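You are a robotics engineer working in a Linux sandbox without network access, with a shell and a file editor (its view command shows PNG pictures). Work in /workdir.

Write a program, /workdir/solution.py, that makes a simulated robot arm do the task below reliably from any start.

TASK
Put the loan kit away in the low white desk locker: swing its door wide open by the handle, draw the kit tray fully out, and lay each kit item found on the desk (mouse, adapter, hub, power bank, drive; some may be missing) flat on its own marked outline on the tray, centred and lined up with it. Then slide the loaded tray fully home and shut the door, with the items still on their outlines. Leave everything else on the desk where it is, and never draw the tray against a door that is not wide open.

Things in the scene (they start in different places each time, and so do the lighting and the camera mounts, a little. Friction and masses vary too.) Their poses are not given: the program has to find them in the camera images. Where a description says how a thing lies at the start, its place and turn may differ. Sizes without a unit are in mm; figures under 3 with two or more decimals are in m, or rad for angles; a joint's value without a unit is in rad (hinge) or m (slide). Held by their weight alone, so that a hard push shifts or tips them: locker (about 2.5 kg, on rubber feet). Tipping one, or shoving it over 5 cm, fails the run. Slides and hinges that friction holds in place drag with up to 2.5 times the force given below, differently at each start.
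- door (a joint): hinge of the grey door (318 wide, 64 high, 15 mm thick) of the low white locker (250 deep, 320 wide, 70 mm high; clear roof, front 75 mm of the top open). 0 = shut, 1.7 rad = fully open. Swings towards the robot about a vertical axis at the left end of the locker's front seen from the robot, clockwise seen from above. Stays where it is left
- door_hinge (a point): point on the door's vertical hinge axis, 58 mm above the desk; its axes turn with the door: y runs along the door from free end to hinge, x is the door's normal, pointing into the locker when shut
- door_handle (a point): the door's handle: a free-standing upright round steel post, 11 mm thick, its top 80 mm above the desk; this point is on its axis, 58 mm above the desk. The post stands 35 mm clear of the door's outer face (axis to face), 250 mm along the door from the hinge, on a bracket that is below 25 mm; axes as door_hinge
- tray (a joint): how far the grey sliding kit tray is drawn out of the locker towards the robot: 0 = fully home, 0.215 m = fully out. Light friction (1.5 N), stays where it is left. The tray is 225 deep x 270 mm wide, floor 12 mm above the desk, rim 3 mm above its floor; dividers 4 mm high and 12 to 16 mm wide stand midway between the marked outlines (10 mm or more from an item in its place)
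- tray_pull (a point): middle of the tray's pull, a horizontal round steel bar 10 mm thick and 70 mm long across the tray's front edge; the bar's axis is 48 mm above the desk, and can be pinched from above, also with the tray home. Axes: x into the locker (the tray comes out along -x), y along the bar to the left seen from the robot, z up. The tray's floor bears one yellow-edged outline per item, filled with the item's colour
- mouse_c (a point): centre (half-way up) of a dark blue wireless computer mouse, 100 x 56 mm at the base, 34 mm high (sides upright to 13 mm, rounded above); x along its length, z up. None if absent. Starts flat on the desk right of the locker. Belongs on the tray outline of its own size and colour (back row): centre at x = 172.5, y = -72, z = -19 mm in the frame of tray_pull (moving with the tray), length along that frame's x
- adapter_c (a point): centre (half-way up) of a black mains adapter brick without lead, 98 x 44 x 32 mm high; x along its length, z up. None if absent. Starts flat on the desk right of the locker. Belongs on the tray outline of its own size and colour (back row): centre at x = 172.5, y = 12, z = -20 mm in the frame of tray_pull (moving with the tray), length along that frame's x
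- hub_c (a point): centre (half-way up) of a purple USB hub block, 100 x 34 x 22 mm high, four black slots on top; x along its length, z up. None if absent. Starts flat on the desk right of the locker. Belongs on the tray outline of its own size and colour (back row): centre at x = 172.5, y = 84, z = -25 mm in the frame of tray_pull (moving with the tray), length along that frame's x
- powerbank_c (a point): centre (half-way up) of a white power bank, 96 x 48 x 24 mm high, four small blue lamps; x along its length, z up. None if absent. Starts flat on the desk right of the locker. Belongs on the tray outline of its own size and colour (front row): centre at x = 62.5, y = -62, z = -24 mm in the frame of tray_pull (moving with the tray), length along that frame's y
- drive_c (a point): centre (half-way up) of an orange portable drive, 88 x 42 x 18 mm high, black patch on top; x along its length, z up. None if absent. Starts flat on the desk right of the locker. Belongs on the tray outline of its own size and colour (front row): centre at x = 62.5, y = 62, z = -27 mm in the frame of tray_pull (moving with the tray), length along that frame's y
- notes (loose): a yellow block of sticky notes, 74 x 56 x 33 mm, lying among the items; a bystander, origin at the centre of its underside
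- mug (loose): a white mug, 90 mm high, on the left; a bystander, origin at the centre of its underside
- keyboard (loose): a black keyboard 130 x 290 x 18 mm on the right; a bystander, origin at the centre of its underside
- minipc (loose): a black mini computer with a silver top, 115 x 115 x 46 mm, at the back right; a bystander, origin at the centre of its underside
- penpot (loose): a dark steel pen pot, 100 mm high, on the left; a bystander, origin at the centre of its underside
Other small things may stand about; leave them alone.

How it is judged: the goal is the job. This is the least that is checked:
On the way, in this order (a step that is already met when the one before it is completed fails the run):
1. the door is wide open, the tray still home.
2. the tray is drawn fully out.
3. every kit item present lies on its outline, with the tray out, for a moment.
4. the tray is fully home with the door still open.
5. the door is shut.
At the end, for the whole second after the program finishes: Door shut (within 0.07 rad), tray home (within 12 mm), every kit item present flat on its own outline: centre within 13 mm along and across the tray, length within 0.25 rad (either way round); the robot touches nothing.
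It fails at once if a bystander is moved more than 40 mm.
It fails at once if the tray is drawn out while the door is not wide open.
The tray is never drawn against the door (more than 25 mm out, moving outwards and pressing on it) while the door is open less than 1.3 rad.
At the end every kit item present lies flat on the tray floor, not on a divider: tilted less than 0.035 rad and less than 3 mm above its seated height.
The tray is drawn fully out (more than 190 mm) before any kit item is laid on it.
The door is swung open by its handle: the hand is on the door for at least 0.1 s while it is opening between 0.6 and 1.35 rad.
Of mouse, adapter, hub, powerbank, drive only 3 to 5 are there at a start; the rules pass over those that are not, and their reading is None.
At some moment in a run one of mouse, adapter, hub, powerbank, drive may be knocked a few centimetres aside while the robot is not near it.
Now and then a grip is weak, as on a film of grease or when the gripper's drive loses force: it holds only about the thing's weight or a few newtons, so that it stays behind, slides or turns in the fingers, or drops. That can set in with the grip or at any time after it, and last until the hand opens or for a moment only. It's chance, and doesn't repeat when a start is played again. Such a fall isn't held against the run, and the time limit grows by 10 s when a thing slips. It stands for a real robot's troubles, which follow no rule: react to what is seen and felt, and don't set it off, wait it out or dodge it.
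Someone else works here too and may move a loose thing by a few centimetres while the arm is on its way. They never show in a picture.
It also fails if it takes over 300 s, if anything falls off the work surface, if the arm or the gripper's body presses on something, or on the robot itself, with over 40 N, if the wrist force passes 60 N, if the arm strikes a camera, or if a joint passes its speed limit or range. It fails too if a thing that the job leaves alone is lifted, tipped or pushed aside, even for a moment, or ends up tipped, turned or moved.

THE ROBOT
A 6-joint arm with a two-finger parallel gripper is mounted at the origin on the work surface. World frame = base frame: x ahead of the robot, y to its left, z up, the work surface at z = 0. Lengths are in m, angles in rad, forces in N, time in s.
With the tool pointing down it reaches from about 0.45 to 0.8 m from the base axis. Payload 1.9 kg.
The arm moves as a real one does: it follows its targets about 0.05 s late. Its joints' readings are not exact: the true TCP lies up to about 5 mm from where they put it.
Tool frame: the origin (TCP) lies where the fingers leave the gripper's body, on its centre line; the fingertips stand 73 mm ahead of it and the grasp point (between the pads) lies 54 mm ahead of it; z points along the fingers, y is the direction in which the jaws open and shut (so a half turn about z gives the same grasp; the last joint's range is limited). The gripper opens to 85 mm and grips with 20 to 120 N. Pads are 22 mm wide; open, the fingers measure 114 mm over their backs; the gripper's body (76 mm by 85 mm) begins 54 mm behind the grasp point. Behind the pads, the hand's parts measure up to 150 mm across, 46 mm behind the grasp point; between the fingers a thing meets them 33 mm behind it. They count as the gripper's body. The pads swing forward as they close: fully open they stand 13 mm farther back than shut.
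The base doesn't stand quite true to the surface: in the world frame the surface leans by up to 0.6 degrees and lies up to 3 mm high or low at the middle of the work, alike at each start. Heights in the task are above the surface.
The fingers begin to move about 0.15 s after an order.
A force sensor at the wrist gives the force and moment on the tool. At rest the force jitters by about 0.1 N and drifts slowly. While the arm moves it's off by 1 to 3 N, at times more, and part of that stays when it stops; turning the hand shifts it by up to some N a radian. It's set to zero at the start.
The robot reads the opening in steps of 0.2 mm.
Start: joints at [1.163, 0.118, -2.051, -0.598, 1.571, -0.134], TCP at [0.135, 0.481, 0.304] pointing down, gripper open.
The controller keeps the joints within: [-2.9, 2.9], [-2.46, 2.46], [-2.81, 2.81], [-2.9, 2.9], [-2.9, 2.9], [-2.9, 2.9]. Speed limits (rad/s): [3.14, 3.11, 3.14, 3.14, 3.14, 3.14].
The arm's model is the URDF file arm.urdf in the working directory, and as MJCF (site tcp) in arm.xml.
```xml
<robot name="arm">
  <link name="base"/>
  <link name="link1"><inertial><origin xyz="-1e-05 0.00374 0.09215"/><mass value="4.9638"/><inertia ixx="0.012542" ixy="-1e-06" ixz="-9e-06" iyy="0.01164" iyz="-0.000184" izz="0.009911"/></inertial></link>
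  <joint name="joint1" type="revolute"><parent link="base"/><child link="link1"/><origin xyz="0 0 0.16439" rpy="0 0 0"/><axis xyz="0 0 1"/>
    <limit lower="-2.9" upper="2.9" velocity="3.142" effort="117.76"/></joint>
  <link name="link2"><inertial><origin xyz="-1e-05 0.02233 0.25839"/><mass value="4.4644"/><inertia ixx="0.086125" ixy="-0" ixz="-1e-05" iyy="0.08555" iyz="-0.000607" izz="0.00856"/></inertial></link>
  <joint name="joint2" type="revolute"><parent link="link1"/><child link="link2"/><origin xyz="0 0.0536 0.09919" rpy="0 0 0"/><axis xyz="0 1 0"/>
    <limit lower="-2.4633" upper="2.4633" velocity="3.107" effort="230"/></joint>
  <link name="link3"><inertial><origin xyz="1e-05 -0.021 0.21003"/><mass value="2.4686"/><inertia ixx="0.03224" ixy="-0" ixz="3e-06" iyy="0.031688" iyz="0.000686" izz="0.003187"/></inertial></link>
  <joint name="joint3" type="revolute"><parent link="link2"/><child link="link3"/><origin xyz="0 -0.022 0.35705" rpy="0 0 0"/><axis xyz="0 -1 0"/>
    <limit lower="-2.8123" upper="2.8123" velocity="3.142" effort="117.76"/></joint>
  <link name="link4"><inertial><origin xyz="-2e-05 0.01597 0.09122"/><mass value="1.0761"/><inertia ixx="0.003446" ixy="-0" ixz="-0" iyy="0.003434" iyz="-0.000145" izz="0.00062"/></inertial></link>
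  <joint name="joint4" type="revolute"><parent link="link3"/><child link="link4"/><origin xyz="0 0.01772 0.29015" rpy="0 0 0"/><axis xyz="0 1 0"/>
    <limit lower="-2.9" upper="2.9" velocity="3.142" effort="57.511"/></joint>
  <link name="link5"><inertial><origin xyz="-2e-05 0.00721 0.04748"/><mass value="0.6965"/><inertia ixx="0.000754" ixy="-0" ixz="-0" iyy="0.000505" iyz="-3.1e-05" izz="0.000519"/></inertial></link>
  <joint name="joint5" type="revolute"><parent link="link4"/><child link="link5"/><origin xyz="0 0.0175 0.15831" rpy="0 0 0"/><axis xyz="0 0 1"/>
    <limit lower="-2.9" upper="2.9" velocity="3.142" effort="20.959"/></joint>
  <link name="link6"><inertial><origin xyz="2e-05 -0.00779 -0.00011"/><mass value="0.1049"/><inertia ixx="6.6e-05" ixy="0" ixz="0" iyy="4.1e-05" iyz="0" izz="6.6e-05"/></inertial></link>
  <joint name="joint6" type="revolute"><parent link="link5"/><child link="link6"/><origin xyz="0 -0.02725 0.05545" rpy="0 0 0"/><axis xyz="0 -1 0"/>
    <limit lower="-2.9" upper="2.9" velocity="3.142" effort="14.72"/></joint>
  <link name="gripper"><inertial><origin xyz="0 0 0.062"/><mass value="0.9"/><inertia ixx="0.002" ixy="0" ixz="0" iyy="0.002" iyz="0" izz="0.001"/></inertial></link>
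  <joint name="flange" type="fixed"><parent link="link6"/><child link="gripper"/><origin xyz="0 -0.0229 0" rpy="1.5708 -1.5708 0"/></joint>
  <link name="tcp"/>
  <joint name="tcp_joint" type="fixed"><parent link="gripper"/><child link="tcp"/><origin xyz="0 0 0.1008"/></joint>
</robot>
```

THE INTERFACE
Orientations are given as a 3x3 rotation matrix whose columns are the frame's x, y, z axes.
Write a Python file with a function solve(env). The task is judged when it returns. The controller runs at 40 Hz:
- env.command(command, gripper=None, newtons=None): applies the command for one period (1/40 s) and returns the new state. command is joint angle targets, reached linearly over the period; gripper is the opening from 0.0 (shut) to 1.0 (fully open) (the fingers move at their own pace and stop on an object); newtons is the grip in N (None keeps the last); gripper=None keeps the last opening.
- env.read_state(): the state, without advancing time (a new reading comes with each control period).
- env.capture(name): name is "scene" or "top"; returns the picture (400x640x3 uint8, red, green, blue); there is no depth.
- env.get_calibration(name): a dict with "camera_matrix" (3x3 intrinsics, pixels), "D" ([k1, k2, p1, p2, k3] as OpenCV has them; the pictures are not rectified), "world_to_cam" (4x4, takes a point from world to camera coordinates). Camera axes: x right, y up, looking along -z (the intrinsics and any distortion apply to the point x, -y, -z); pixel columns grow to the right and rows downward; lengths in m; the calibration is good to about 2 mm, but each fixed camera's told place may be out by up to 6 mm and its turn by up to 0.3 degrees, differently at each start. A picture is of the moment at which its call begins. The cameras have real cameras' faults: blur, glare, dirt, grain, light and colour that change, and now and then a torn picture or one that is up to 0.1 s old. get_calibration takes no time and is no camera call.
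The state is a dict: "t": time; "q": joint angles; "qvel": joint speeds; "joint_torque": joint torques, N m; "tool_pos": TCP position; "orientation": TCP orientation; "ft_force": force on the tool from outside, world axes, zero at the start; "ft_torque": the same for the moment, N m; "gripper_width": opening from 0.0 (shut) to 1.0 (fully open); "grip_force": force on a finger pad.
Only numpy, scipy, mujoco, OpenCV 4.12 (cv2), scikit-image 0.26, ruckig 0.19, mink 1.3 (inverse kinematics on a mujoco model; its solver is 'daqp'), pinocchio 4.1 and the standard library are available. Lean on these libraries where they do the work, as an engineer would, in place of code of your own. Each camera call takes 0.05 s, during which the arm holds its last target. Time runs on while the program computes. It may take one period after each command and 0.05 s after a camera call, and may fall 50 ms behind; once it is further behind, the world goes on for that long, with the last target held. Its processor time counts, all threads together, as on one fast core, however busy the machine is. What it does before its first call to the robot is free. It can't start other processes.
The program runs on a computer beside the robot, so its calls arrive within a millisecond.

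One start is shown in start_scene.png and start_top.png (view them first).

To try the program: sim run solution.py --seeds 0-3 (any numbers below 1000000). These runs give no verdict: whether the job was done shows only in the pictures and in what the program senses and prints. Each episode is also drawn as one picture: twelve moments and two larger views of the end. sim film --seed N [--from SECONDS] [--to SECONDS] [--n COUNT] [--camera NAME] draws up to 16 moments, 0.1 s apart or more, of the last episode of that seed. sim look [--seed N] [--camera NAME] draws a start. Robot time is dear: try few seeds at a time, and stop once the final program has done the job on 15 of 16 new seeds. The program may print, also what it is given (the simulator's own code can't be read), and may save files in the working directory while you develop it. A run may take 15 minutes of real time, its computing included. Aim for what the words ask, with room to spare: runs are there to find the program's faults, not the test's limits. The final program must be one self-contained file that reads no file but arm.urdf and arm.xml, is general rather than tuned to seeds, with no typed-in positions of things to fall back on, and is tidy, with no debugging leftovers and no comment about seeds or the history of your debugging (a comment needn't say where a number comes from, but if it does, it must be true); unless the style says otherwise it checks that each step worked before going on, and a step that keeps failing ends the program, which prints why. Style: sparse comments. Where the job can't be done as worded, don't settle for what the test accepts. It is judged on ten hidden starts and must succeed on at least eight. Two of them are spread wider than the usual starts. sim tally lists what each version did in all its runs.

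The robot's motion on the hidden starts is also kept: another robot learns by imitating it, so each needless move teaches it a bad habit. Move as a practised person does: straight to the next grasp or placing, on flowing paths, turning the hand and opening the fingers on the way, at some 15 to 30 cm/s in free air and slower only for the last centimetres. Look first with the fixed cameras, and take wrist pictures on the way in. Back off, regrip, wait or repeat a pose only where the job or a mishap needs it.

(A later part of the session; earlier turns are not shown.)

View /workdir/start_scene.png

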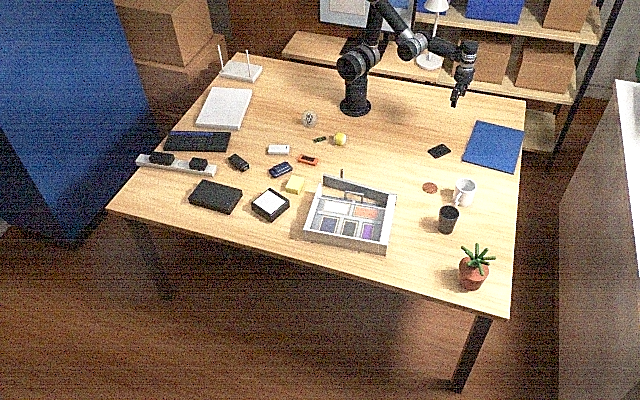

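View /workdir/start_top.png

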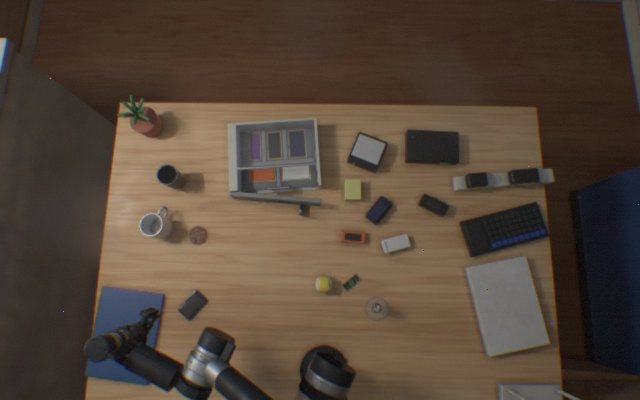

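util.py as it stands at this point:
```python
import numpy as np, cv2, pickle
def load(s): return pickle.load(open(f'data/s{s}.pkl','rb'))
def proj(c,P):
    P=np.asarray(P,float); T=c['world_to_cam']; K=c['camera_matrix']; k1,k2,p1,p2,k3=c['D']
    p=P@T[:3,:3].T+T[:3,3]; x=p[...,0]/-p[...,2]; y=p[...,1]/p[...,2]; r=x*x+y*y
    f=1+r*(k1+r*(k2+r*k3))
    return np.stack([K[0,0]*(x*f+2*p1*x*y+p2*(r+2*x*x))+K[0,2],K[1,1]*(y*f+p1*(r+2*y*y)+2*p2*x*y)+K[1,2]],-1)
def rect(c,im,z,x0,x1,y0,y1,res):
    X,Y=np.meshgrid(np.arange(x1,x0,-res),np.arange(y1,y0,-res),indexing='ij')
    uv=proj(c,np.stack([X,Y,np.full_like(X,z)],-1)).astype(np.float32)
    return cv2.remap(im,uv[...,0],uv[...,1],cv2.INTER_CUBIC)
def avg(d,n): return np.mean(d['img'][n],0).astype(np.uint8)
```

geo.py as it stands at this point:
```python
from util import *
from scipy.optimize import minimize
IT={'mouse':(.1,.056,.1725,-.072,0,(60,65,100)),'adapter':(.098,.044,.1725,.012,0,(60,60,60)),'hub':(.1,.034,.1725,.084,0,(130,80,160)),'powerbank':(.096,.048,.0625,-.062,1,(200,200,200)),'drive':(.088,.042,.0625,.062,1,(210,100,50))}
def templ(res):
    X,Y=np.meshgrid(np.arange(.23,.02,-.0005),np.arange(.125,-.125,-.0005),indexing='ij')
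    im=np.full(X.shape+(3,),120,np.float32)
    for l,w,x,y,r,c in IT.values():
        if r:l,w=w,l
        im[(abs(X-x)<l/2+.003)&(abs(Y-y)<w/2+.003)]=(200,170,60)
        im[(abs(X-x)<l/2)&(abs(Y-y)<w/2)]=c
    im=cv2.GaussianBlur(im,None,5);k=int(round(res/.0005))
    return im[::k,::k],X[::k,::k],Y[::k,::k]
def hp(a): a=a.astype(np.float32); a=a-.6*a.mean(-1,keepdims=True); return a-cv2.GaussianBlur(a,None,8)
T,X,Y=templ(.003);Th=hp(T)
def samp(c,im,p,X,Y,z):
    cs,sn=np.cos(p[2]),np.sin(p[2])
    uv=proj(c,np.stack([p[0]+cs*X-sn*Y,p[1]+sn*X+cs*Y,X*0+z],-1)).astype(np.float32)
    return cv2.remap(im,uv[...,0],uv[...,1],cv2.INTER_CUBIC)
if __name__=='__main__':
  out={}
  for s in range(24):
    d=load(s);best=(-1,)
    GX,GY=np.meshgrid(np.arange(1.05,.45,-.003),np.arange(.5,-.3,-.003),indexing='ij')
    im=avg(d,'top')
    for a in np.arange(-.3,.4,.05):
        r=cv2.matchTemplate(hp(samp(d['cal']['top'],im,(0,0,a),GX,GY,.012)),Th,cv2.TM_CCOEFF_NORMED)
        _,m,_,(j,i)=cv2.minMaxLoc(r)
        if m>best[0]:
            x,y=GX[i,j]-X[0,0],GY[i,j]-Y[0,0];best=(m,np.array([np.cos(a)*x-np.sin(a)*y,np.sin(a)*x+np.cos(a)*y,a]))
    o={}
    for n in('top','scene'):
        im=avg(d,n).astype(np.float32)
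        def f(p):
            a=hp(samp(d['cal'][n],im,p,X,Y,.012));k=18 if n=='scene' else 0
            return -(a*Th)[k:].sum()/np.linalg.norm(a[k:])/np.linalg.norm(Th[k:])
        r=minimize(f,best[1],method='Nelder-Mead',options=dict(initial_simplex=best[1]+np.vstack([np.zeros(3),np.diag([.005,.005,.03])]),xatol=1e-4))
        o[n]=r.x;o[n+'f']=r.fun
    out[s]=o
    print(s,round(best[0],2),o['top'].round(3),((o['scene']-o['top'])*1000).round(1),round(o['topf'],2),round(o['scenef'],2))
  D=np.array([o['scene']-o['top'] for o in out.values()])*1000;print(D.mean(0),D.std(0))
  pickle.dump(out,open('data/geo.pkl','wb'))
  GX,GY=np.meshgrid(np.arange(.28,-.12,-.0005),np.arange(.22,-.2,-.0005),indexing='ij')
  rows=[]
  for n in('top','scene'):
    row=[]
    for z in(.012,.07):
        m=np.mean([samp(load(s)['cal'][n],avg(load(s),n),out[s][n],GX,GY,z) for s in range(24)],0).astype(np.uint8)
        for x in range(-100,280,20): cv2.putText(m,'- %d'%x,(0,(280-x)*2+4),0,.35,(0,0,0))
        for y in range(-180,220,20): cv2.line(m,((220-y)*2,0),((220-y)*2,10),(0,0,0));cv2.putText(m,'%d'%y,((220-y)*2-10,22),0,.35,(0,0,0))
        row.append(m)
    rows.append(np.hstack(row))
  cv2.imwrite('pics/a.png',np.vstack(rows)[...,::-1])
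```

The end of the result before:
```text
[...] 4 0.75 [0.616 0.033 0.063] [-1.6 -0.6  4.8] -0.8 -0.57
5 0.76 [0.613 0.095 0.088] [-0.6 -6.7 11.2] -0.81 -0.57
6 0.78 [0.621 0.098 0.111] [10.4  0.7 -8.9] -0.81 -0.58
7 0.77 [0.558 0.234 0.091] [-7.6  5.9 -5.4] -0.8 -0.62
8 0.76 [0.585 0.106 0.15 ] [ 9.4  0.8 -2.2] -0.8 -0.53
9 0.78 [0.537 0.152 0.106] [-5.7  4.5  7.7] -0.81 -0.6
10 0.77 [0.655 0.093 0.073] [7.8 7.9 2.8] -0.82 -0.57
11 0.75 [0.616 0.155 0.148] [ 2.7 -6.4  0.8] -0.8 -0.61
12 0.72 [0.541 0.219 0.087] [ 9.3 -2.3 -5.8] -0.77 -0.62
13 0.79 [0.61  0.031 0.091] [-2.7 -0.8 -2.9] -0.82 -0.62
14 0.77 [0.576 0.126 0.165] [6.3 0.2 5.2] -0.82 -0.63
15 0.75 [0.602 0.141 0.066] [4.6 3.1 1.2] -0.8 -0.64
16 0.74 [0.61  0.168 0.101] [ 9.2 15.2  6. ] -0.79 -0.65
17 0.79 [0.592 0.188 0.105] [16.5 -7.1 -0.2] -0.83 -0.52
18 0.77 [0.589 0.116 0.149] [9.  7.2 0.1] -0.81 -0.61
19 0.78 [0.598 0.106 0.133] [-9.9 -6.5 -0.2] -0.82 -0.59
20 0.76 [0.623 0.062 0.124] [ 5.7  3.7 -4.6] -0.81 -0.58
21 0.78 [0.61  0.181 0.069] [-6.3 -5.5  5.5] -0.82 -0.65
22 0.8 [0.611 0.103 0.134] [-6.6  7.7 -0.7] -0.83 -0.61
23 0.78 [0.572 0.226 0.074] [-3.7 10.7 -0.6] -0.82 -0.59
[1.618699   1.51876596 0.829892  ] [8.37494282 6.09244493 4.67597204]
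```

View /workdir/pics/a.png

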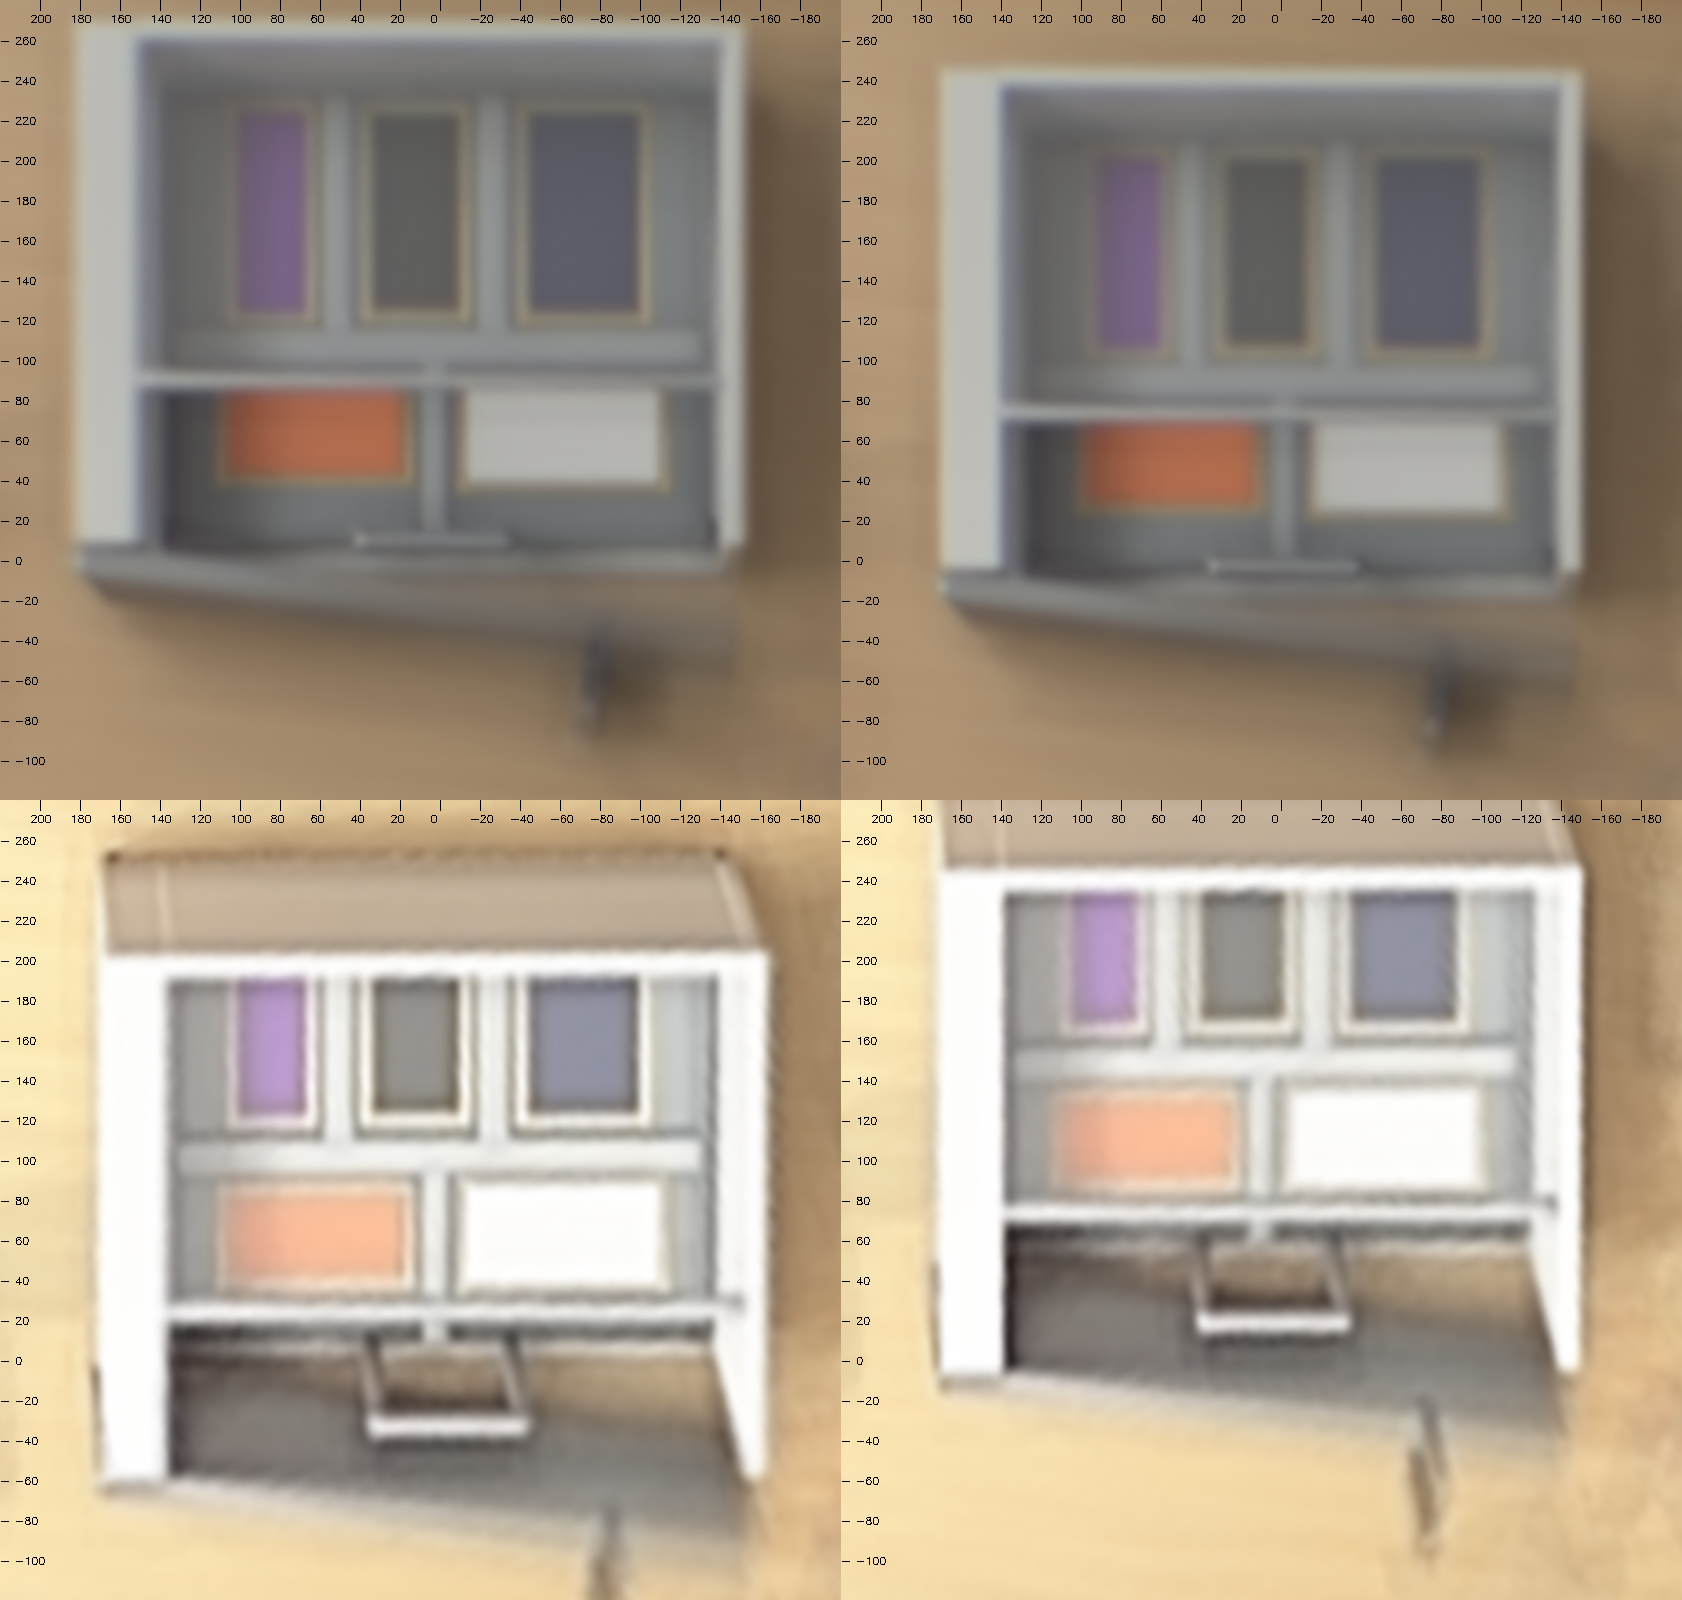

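```bash
cd /workdir; cat > p1.py <<'E'
"""Puts the loan kit away in the desk locker, using two fixed cameras and the wrist force sensor."""
from collections import namedtuple

import cv2
import mujoco
import numpy as np

cv2.setNumThreads(1)
DT = 1 / 40

# Planar poses are (x, y, yaw). Slots are in the pull's frame; tints are RGB relative to the desk's colour.
Kind = namedtuple("Kind", "length width height slot tint")
KIT = {
    "mouse": Kind(0.100, 0.056, 0.034, (0.1725, -0.072, 0), (0.27, 0.37, 0.72)),
    "adapter": Kind(0.098, 0.044, 0.032, (0.1725, 0.012, 0), (0.30, 0.37, 0.50)),
    "hub": Kind(0.100, 0.034, 0.022, (0.1725, 0.084, 0), (0.57, 0.42, 1.17)),
    "powerbank": Kind(0.096, 0.048, 0.024, (0.0625, -0.062, np.pi / 2), (1.03, 1.27, 1.70)),
    "drive": Kind(0.088, 0.042, 0.018, (0.0625, 0.062, np.pi / 2), (0.98, 0.68, 0.58)),
}

# The locker's frame is that of the pull with the tray home.
HINGE = np.array([-0.0135, 0.169])
HANDLE = np.array([-0.0425, -0.250])
DOOR_OPEN, TRAY_OUT = 1.7, 0.215
FLOOR_Z, PULL_Z, ROOF_Z, POST_Z = 0.012, 0.048, 0.070, 0.080


class Failure(Exception):
    pass


def rot(angle):
    c, s = np.cos(angle), np.sin(angle)
    return np.array([[c, -s], [s, c]])


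def wrap(angle, period=np.pi):
    return (angle + period / 2) % period - period / 2


def compose(frame, pose):
    return np.append(frame[:2] + rot(frame[2]) @ pose[:2], frame[2] + pose[2])


def relative(frame, pose):
    return np.append(rot(-frame[2]) @ (pose[:2] - frame[:2]), wrap(pose[2] - frame[2]))


def carry(frame, points):
    points = np.array(points, float)
    points[..., :2] = points[..., :2] @ rot(frame[2]).T + frame[:2]
    return points


def block(x0, x1, y0, y1, *heights):
    return np.array([(x, y, z) for z in heights for x, y in ((x0, y0), (x1, y0), (x1, y1), (x0, y1))])


def slab(length, width, *heights):
    return block(-length / 2, length / 2, -width / 2, width / 2, *heights)


# Shapes are lists of convex solids, each of one colour, painted in order.

def item_shape(name, pose, z):
    length, width, height = KIT[name][:3]
    if name == "mouse":
        parts = [np.vstack([slab(length, width, z, z + 0.013), slab(0.092, 0.046, z + 0.026),
                            slab(0.076, 0.024, z + height)])]
    else:
        parts = [slab(length, width, z, z + height), slab(length, width, z + height)]
    if name == "drive":
        parts.append(slab(0.054, 0.023, z + height))
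    return [carry(pose, part) for part in parts]


TRAY_PARTS = [block(0.005, 0.230, -0.135, 0.135, FLOOR_Z)]
TRAY_PARTS += [carry(np.array(k.slot), slab(k.length + edge, k.width + edge, FLOOR_Z))
               for k in KIT.values() for edge in (0.010, 0.002)]
TRAY_PARTS += [block(*span, FLOOR_Z + 0.004) for span in (
    (0.097, 0.113, -0.130, 0.130), (0.113, 0.228, 0.0445, 0.0565),
    (0.113, 0.228, -0.033, -0.021), (0.010, 0.097, -0.004, 0.008))]
TRAY_PARTS.append(block(-0.004, 0.004, -0.038, 0.038, PULL_Z - 0.003, PULL_Z + 0.003))
WALLS = [(0.237, 0.245, -0.150, 0.170), (-0.005, 0.245, -0.150, -0.140), (-0.005, 0.245, 0.140, 0.170)]
LOCKER_PARTS = [block(*wall, 0, ROOF_Z) for wall in WALLS] + [block(*wall, ROOF_Z) for wall in WALLS]
LOCKER_PARTS.append(block(0.070, 0.076, -0.140, 0.140, ROOF_Z - 0.003, ROOF_Z))
DOOR_PARTS = [block(HANDLE[0] - 0.007, -0.007, HANDLE[1] - 0.007, HANDLE[1] + 0.007, 0.012, 0.024),
              block(HANDLE[0] - 0.005, HANDLE[0] + 0.005, HANDLE[1] - 0.005, HANDLE[1] + 0.005, 0.024, POST_Z),
              block(-0.0075, 0.0075, -0.318, 0, 0.006, ROOF_Z), block(-0.0075, 0.0075, -0.318, 0, ROOF_Z)]


def tray_frame(locker, out):
    return compose(locker, np.array([-out, 0, 0]))


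def door_frame(locker, angle):
    return compose(locker, np.append(HINGE, -angle))


def placed(frame, parts):
    return [carry(frame, part) for part in parts]


class Camera:
    def __init__(self, calibration, blur):
        self.matrix, self.distortion = calibration["camera_matrix"], calibration["D"]
        self.transform = calibration["world_to_cam"]
        self.blur = blur
        self.shift = np.zeros(3)  # where this camera puts a point, less where the arm does

    def local(self, points):
        return (points + self.shift) @ self.transform[:3, :3].T + self.transform[:3, 3]

    def project(self, points):
        p = self.local(points)
        x, y = -p[..., 0] / p[..., 2], p[..., 1] / p[..., 2]
        k1, k2, p1, p2, k3 = self.distortion
        r = x * x + y * y
        radial = 1 + r * (k1 + r * (k2 + r * k3))
        u = x * radial + 2 * p1 * x * y + p2 * (r + 2 * x * x)
        v = y * radial + 2 * p2 * x * y + p1 * (r + 2 * y * y)
        m = self.matrix
        return np.stack([m[0, 0] * u + m[0, 2], m[1, 1] * v + m[1, 2]], -1).astype(np.float32)


class Patch:
    """The unhidden pixels around a shape, to be explained by painted solids whose colours are free."""

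    def __init__(self, view, shape, margin, behind=(), before=()):
        self.camera = view.camera
        outline = cv2.convexHull(self.camera.project(np.vstack(shape))).round().astype(np.int32)
        mask = np.zeros(view.clear.shape, np.uint8)
        cv2.fillConvexPoly(mask, outline, 1)
        cv2.polylines(mask, [outline], True, 1, 2 * margin)
        found = cv2.findNonZero(mask & view.clear)
        u, v = np.zeros((2, 0), int) if found is None else found[:, 0].T
        self.pixels = np.stack([u, v, np.ones_like(u)]).astype(np.float32)
        self.colours = view.image[v, u]
        self.ground = self.pixels.copy()
        self.ground[:2] = (self.ground[:2] - outline.mean(0).T) / 50
        self.behind, self.before = ([c for c in map(self.cover, solids) if c.sum() > 2] for solids in (behind, before))
        self.ground = self.paint(self.ground, self.behind)

    def cover(self, solid):
        corners = cv2.convexHull(self.camera.project(solid))[:, 0]
        edges = np.concatenate([corners[1:], corners[:1]]) - corners
        inward = edges[:, ::-1] * np.float32([-1, 1]) / (np.hypot(*edges.T)[:, None] * self.camera.blur + 1e-6)
        depth = np.column_stack([inward, -(inward * corners).sum(1)]) @ self.pixels
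        return 0.5 + 0.5 * np.tanh(np.maximum(depth.min(0), -5))

    @staticmethod
    def paint(layers, covers):
        rows, free = [], np.ones(layers.shape[1], np.float32)
        for cover in reversed(covers):
            rows.append(cover * free)
            free = free - rows[-1]
        return np.vstack([layers * free] + rows[::-1])

    def residual(self, shape):
        layers = self.paint(self.ground, [self.cover(solid) for solid in shape] + self.before).astype(float)
        palette = np.linalg.solve(layers @ layers.T + 0.01 * np.eye(len(layers)), layers @ self.colours)
        return (layers.T @ palette - self.colours).ravel()


def misfit(patches, shape):
    return np.concatenate([patch.residual(shape) for patch in patches])


def fit(patches, build, start, steps, rounds=6):
    """Gauss-Newton fit of the parameters of a shape; steps are changes that move it by about a millimetre."""
    params, steps = np.array(start, float), np.array(steps)
    for _ in range(rounds):
        error = misfit(patches, build(params))
        slope = np.array([misfit(patches, build(params + step)) - error for step in np.diag(steps / 2)]) * 2
        change = -np.linalg.solve(slope @ slope.T + 1e-6 * np.eye(len(steps)), slope @ error)
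        params += np.clip(1.3 * change, -4, 4) * steps
        if np.abs(change).max() < 0.15:
            break
    return params


def scan(patches, build, values, step):
    best = min(values, key=lambda value: np.square(misfit(patches, build([value]))).sum())
    return fit(patches, build, [best], [step])[0]
E
cat > t1.py <<'E'
from p1 import *
import p1, pickle, time
from util import load,avg
class V: pass
G=pickle.load(open('data/geo.pkl','rb'))
R=[];ims=[]
for s in range(24):
    d=load(s);row=[]
    for n,b in(('top',1.3),('scene',1.0)):
        v=V();v.camera=Camera(d['cal'][n],b);v.image=np.mean(d['img'][n][:2],0).astype(np.float32)
        if n=='scene': v.image=cv2.GaussianBlur(v.image,None,.8)
        v.clear=np.ones((400,640),np.uint8)
        t=time.time()
        B=lambda p:placed(p,TRAY_PARTS+LOCKER_PARTS)
        L=fit([Patch(v,[carry(G[s][n],block(.02,.245,-.15,.17,.012,.07))],4)],B,G[s][n],[.001,.001,.007])
        t1=time.time()
        D=lambda a:placed(door_frame(L,a[0]),DOOR_PARTS)
        P=[Patch(v,D([0])+D([.4]),4,behind=B(L))]
        a=scan(P,D,np.arange(0,.4,.025),.004)
        t2=time.time()
        # free geometry
        F=lambda p:placed(compose(door_frame(L,p[0]),np.array([p[3],p[4],0])),DOOR_PARTS[:2])+placed(compose(door_frame(L,p[0]),np.array([p[1],p[2],0])),DOOR_PARTS[2:])
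        g=fit([Patch(v,D([a]),4,behind=B(L))],F,[a,0,0,0,0],[.004,.001,.001,.001,.001],15)
        row+=[*(L-G[s][n]),a,*g]
        if s in(0,7,11,13,20,23):
            im=cv2.resize(v.image.astype(np.uint8),None,fx=4,fy=4,interpolation=cv2.INTER_CUBIC)
            for so in B(L)+D([a]): cv2.polylines(im,[((cv2.convexHull(v.camera.project(so))+.5)*4-.5).round().astype(np.int32)],True,(255,0,0))
            c=(v.camera.project(carry(L,[.08,0,.03]))*4).astype(int);ims.append(im[c[1]-240:c[1]+240,c[0]-230:c[0]+230])
    R.append(row);print(s,(np.array(row)*1000).round(1).tolist(),round(t1-t,2),round(t2-t1,2))
print((np.median(R,0)*1000).round(1),(np.std(R,0)*1000).round(1))
cv2.imwrite('pics/a.png',np.vstack([np.hstack(ims[i:i+4]) for i in range(0,12,4)])[...,::-1])
E
OPENBLAS_NUM_THREADS=1 python3 t1.py
```

View /workdir/pics/a.png

```text
0 [1.1, 0.6, 1.0, 158.1, 165.4, 1.2, -3.5, 7.3, -11.2, 1.2, 2.7, 1.2, 143.1, 166.2, 4.1, -35.8, 5.2, -3.3] 0.02 0.01
1 [1.3, 0.2, -6.2, 61.0, 58.6, -1.4, -0.8, 2.2, -0.6, 1.1, 0.9, -6.6, 115.0, 69.2, -10.5, -38.2, -8.8, -1.3] 0.02 0.01
2 [1.2, 1.4, -0.7, 119.7, 119.7, -0.2, -8.1, 5.8, -9.6, 0.4, 1.8, 0.5, 90.2, 141.2, 12.5, -32.8, 13.9, -1.0] 0.02 0.01
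3 [0.2, 2.7, -3.5, 23.6, 5.7, -1.7, -9.2, 0.3, -9.6, -0.1, 1.5, 7.1, -12.2, 23.4, 6.4, 3.1, 8.0, -1.8] 0.02 0.01
4 [-0.7, 2.5, -2.6, 115.1, 116.8, 0.2, -8.1, 6.7, -8.8, -1.0, 3.1, -0.8, 96.1, 138.9, 8.5, -24.3, 12.2, -2.9] 0.03 0.01
5 [0.3, 1.7, -0.7, 9.7, 4.7, -1.5, -7.9, 1.5, -1.7, -0.2, 1.4, 2.0, -22.0, 0.6, 4.4, 4.8, 9.2, 1.1] 0.02 0.01
6 [-0.4, 1.5, -2.8, 195.1, 198.2, -0.4, -1.8, 4.8, -2.9, -1.9, 1.5, 8.1, 181.7, 214.5, 7.0, -35.5, 21.3, 3.2] 0.02 0.01
7 [0.8, 1.3, -1.9, 51.9, 57.4, 0.5, -3.5, 7.1, -11.2, 1.4, 1.6, 2.5, 37.7, 89.4, 7.5, -29.9, 9.1, -3.4] 0.02 0.01
8 [0.1, 1.7, -0.2, 171.7, 183.2, 1.8, -7.8, 6.3, -7.6, -0.4, 2.5, -0.2, 144.9, 180.6, 5.9, -33.6, 18.4, 1.1] 0.02 0.01
9 [1.8, 2.1, -2.3, 280.0, 198.7, -17.9, -40.9, -11.9, 16.7, 1.5, 2.6, -2.9, 152.6, 208.4, 15.0, -33.6, 14.9, -0.8] 0.02 0.01
10 [-0.9, 1.3, -0.0, 104.6, 101.4, -0.8, -7.3, 9.4, -11.0, -2.7, 1.9, 2.3, 70.5, 123.9, 9.1, -31.8, 20.5, 0.9] 0.03 0.01
11 [-0.9, 1.3, 3.9, 33.0, 23.1, -0.7, -14.0, 0.9, -1.8, -0.8, 1.6, 5.1, 5.7, 66.4, 9.2, -14.6, 22.0, -0.5] 0.02 0.01
12 [0.6, 1.4, -10.6, 66.7, 67.8, -1.0, 2.5, 1.3, -0.5, 0.7, 1.7, 2.0, 119.2, 53.1, -14.5, -2.0, 1.7, 30.5] 0.02 0.01
13 [1.9, 2.1, -1.4, 16.6, 9.8, -1.4, -3.6, 2.4, -2.4, 0.8, 1.5, 6.8, -15.8, 24.0, 7.5, 3.8, 20.6, 3.0] 0.02 0.02
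14 [0.9, 1.5, -0.1, 130.5, 130.1, -0.4, -10.5, 4.7, -2.6, -0.4, 2.1, -2.0, 93.0, 166.5, 16.7, -31.4, 27.0, 1.0] 0.03 0.01
15 [-0.2, 1.1, -3.0, 18.1, -6.1, -3.7, 15.5, -6.4, 1.8, -1.3, 1.2, 0.4, 82.1, 155.8, 15.0, -31.4, 25.8, 1.9] 0.02 0.01
16 [-0.6, 0.9, -2.2, 41.1, 101.2, 9.6, 3.4, 15.0, -3.7, -1.8, 1.6, -1.3, 94.5, 213.5, 26.7, -28.8, 35.1, -0.7] 0.03 0.01
17 [-0.8, 0.9, -1.3, 41.1, 34.5, -1.3, -0.2, 7.3, -8.8, 12.5, 2.8, -1.1, 3.8, 30.7, 5.9, 0.6, -7.8, -0.9] 0.05 0.01
18 [0.5, 2.1, -2.6, 256.2, 150.4, -21.2, -38.2, -46.2, 3.9, -0.7, 1.6, 2.6, 98.0, 207.8, 24.5, -27.7, 37.6, 3.9] 0.02 0.01
19 [0.3, 2.3, -2.3, 90.5, 94.5, 0.5, -8.0, 6.0, -8.8, 0.8, 2.1, -0.5, 73.4, 120.5, 8.6, -21.2, 21.2, 0.7] 0.02 0.01
20 [-0.8, 1.8, -0.9, 82.9, 78.7, -1.0, -5.0, 5.4, -13.1, -2.4, 1.8, 2.0, 64.8, 127.3, 13.1, -34.1, -9.5, -16.0] 0.02 0.01
21 [1.2, 0.7, -1.0, 122.2, 123.9, 0.3, -3.7, 7.8, -9.4, 0.5, 2.1, -2.3, 98.9, 146.7, 9.8, -32.0, 20.4, 1.5] 0.02 0.01
22 [0.4, 1.1, -1.1, 87.3, 86.5, -1.8, -11.9, 3.6, -3.2, 0.0, 1.5, 3.7, 81.0, 145.2, 9.9, -34.1, 34.4, 3.4] 0.02 0.01
23 [1.1, 1.7, -7.6, 124.0, 128.1, 0.6, -1.0, 9.3, -11.7, 0.3, 1.5, -0.9, 100.1, 138.8, 7.4, -31.5, 9.4, -0.9] 0.02 0.01
[ 3.000e-01  1.500e+00 -1.600e+00  8.890e+01  9.790e+01 -8.000e-01
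 -6.200e+00  5.100e+00 -5.600e+00 -1.000e-01  1.700e+00  9.000e-01
  9.160e+01  1.388e+02  8.500e+00 -3.140e+01  1.670e+01  1.000e-01] [ 0.8  0.6  2.8 71.2 60.4  5.9 11.4 11.3  6.5  2.8  0.5  3.3 54.  63.4
  8.5 14.2 12.7  7.3]
```

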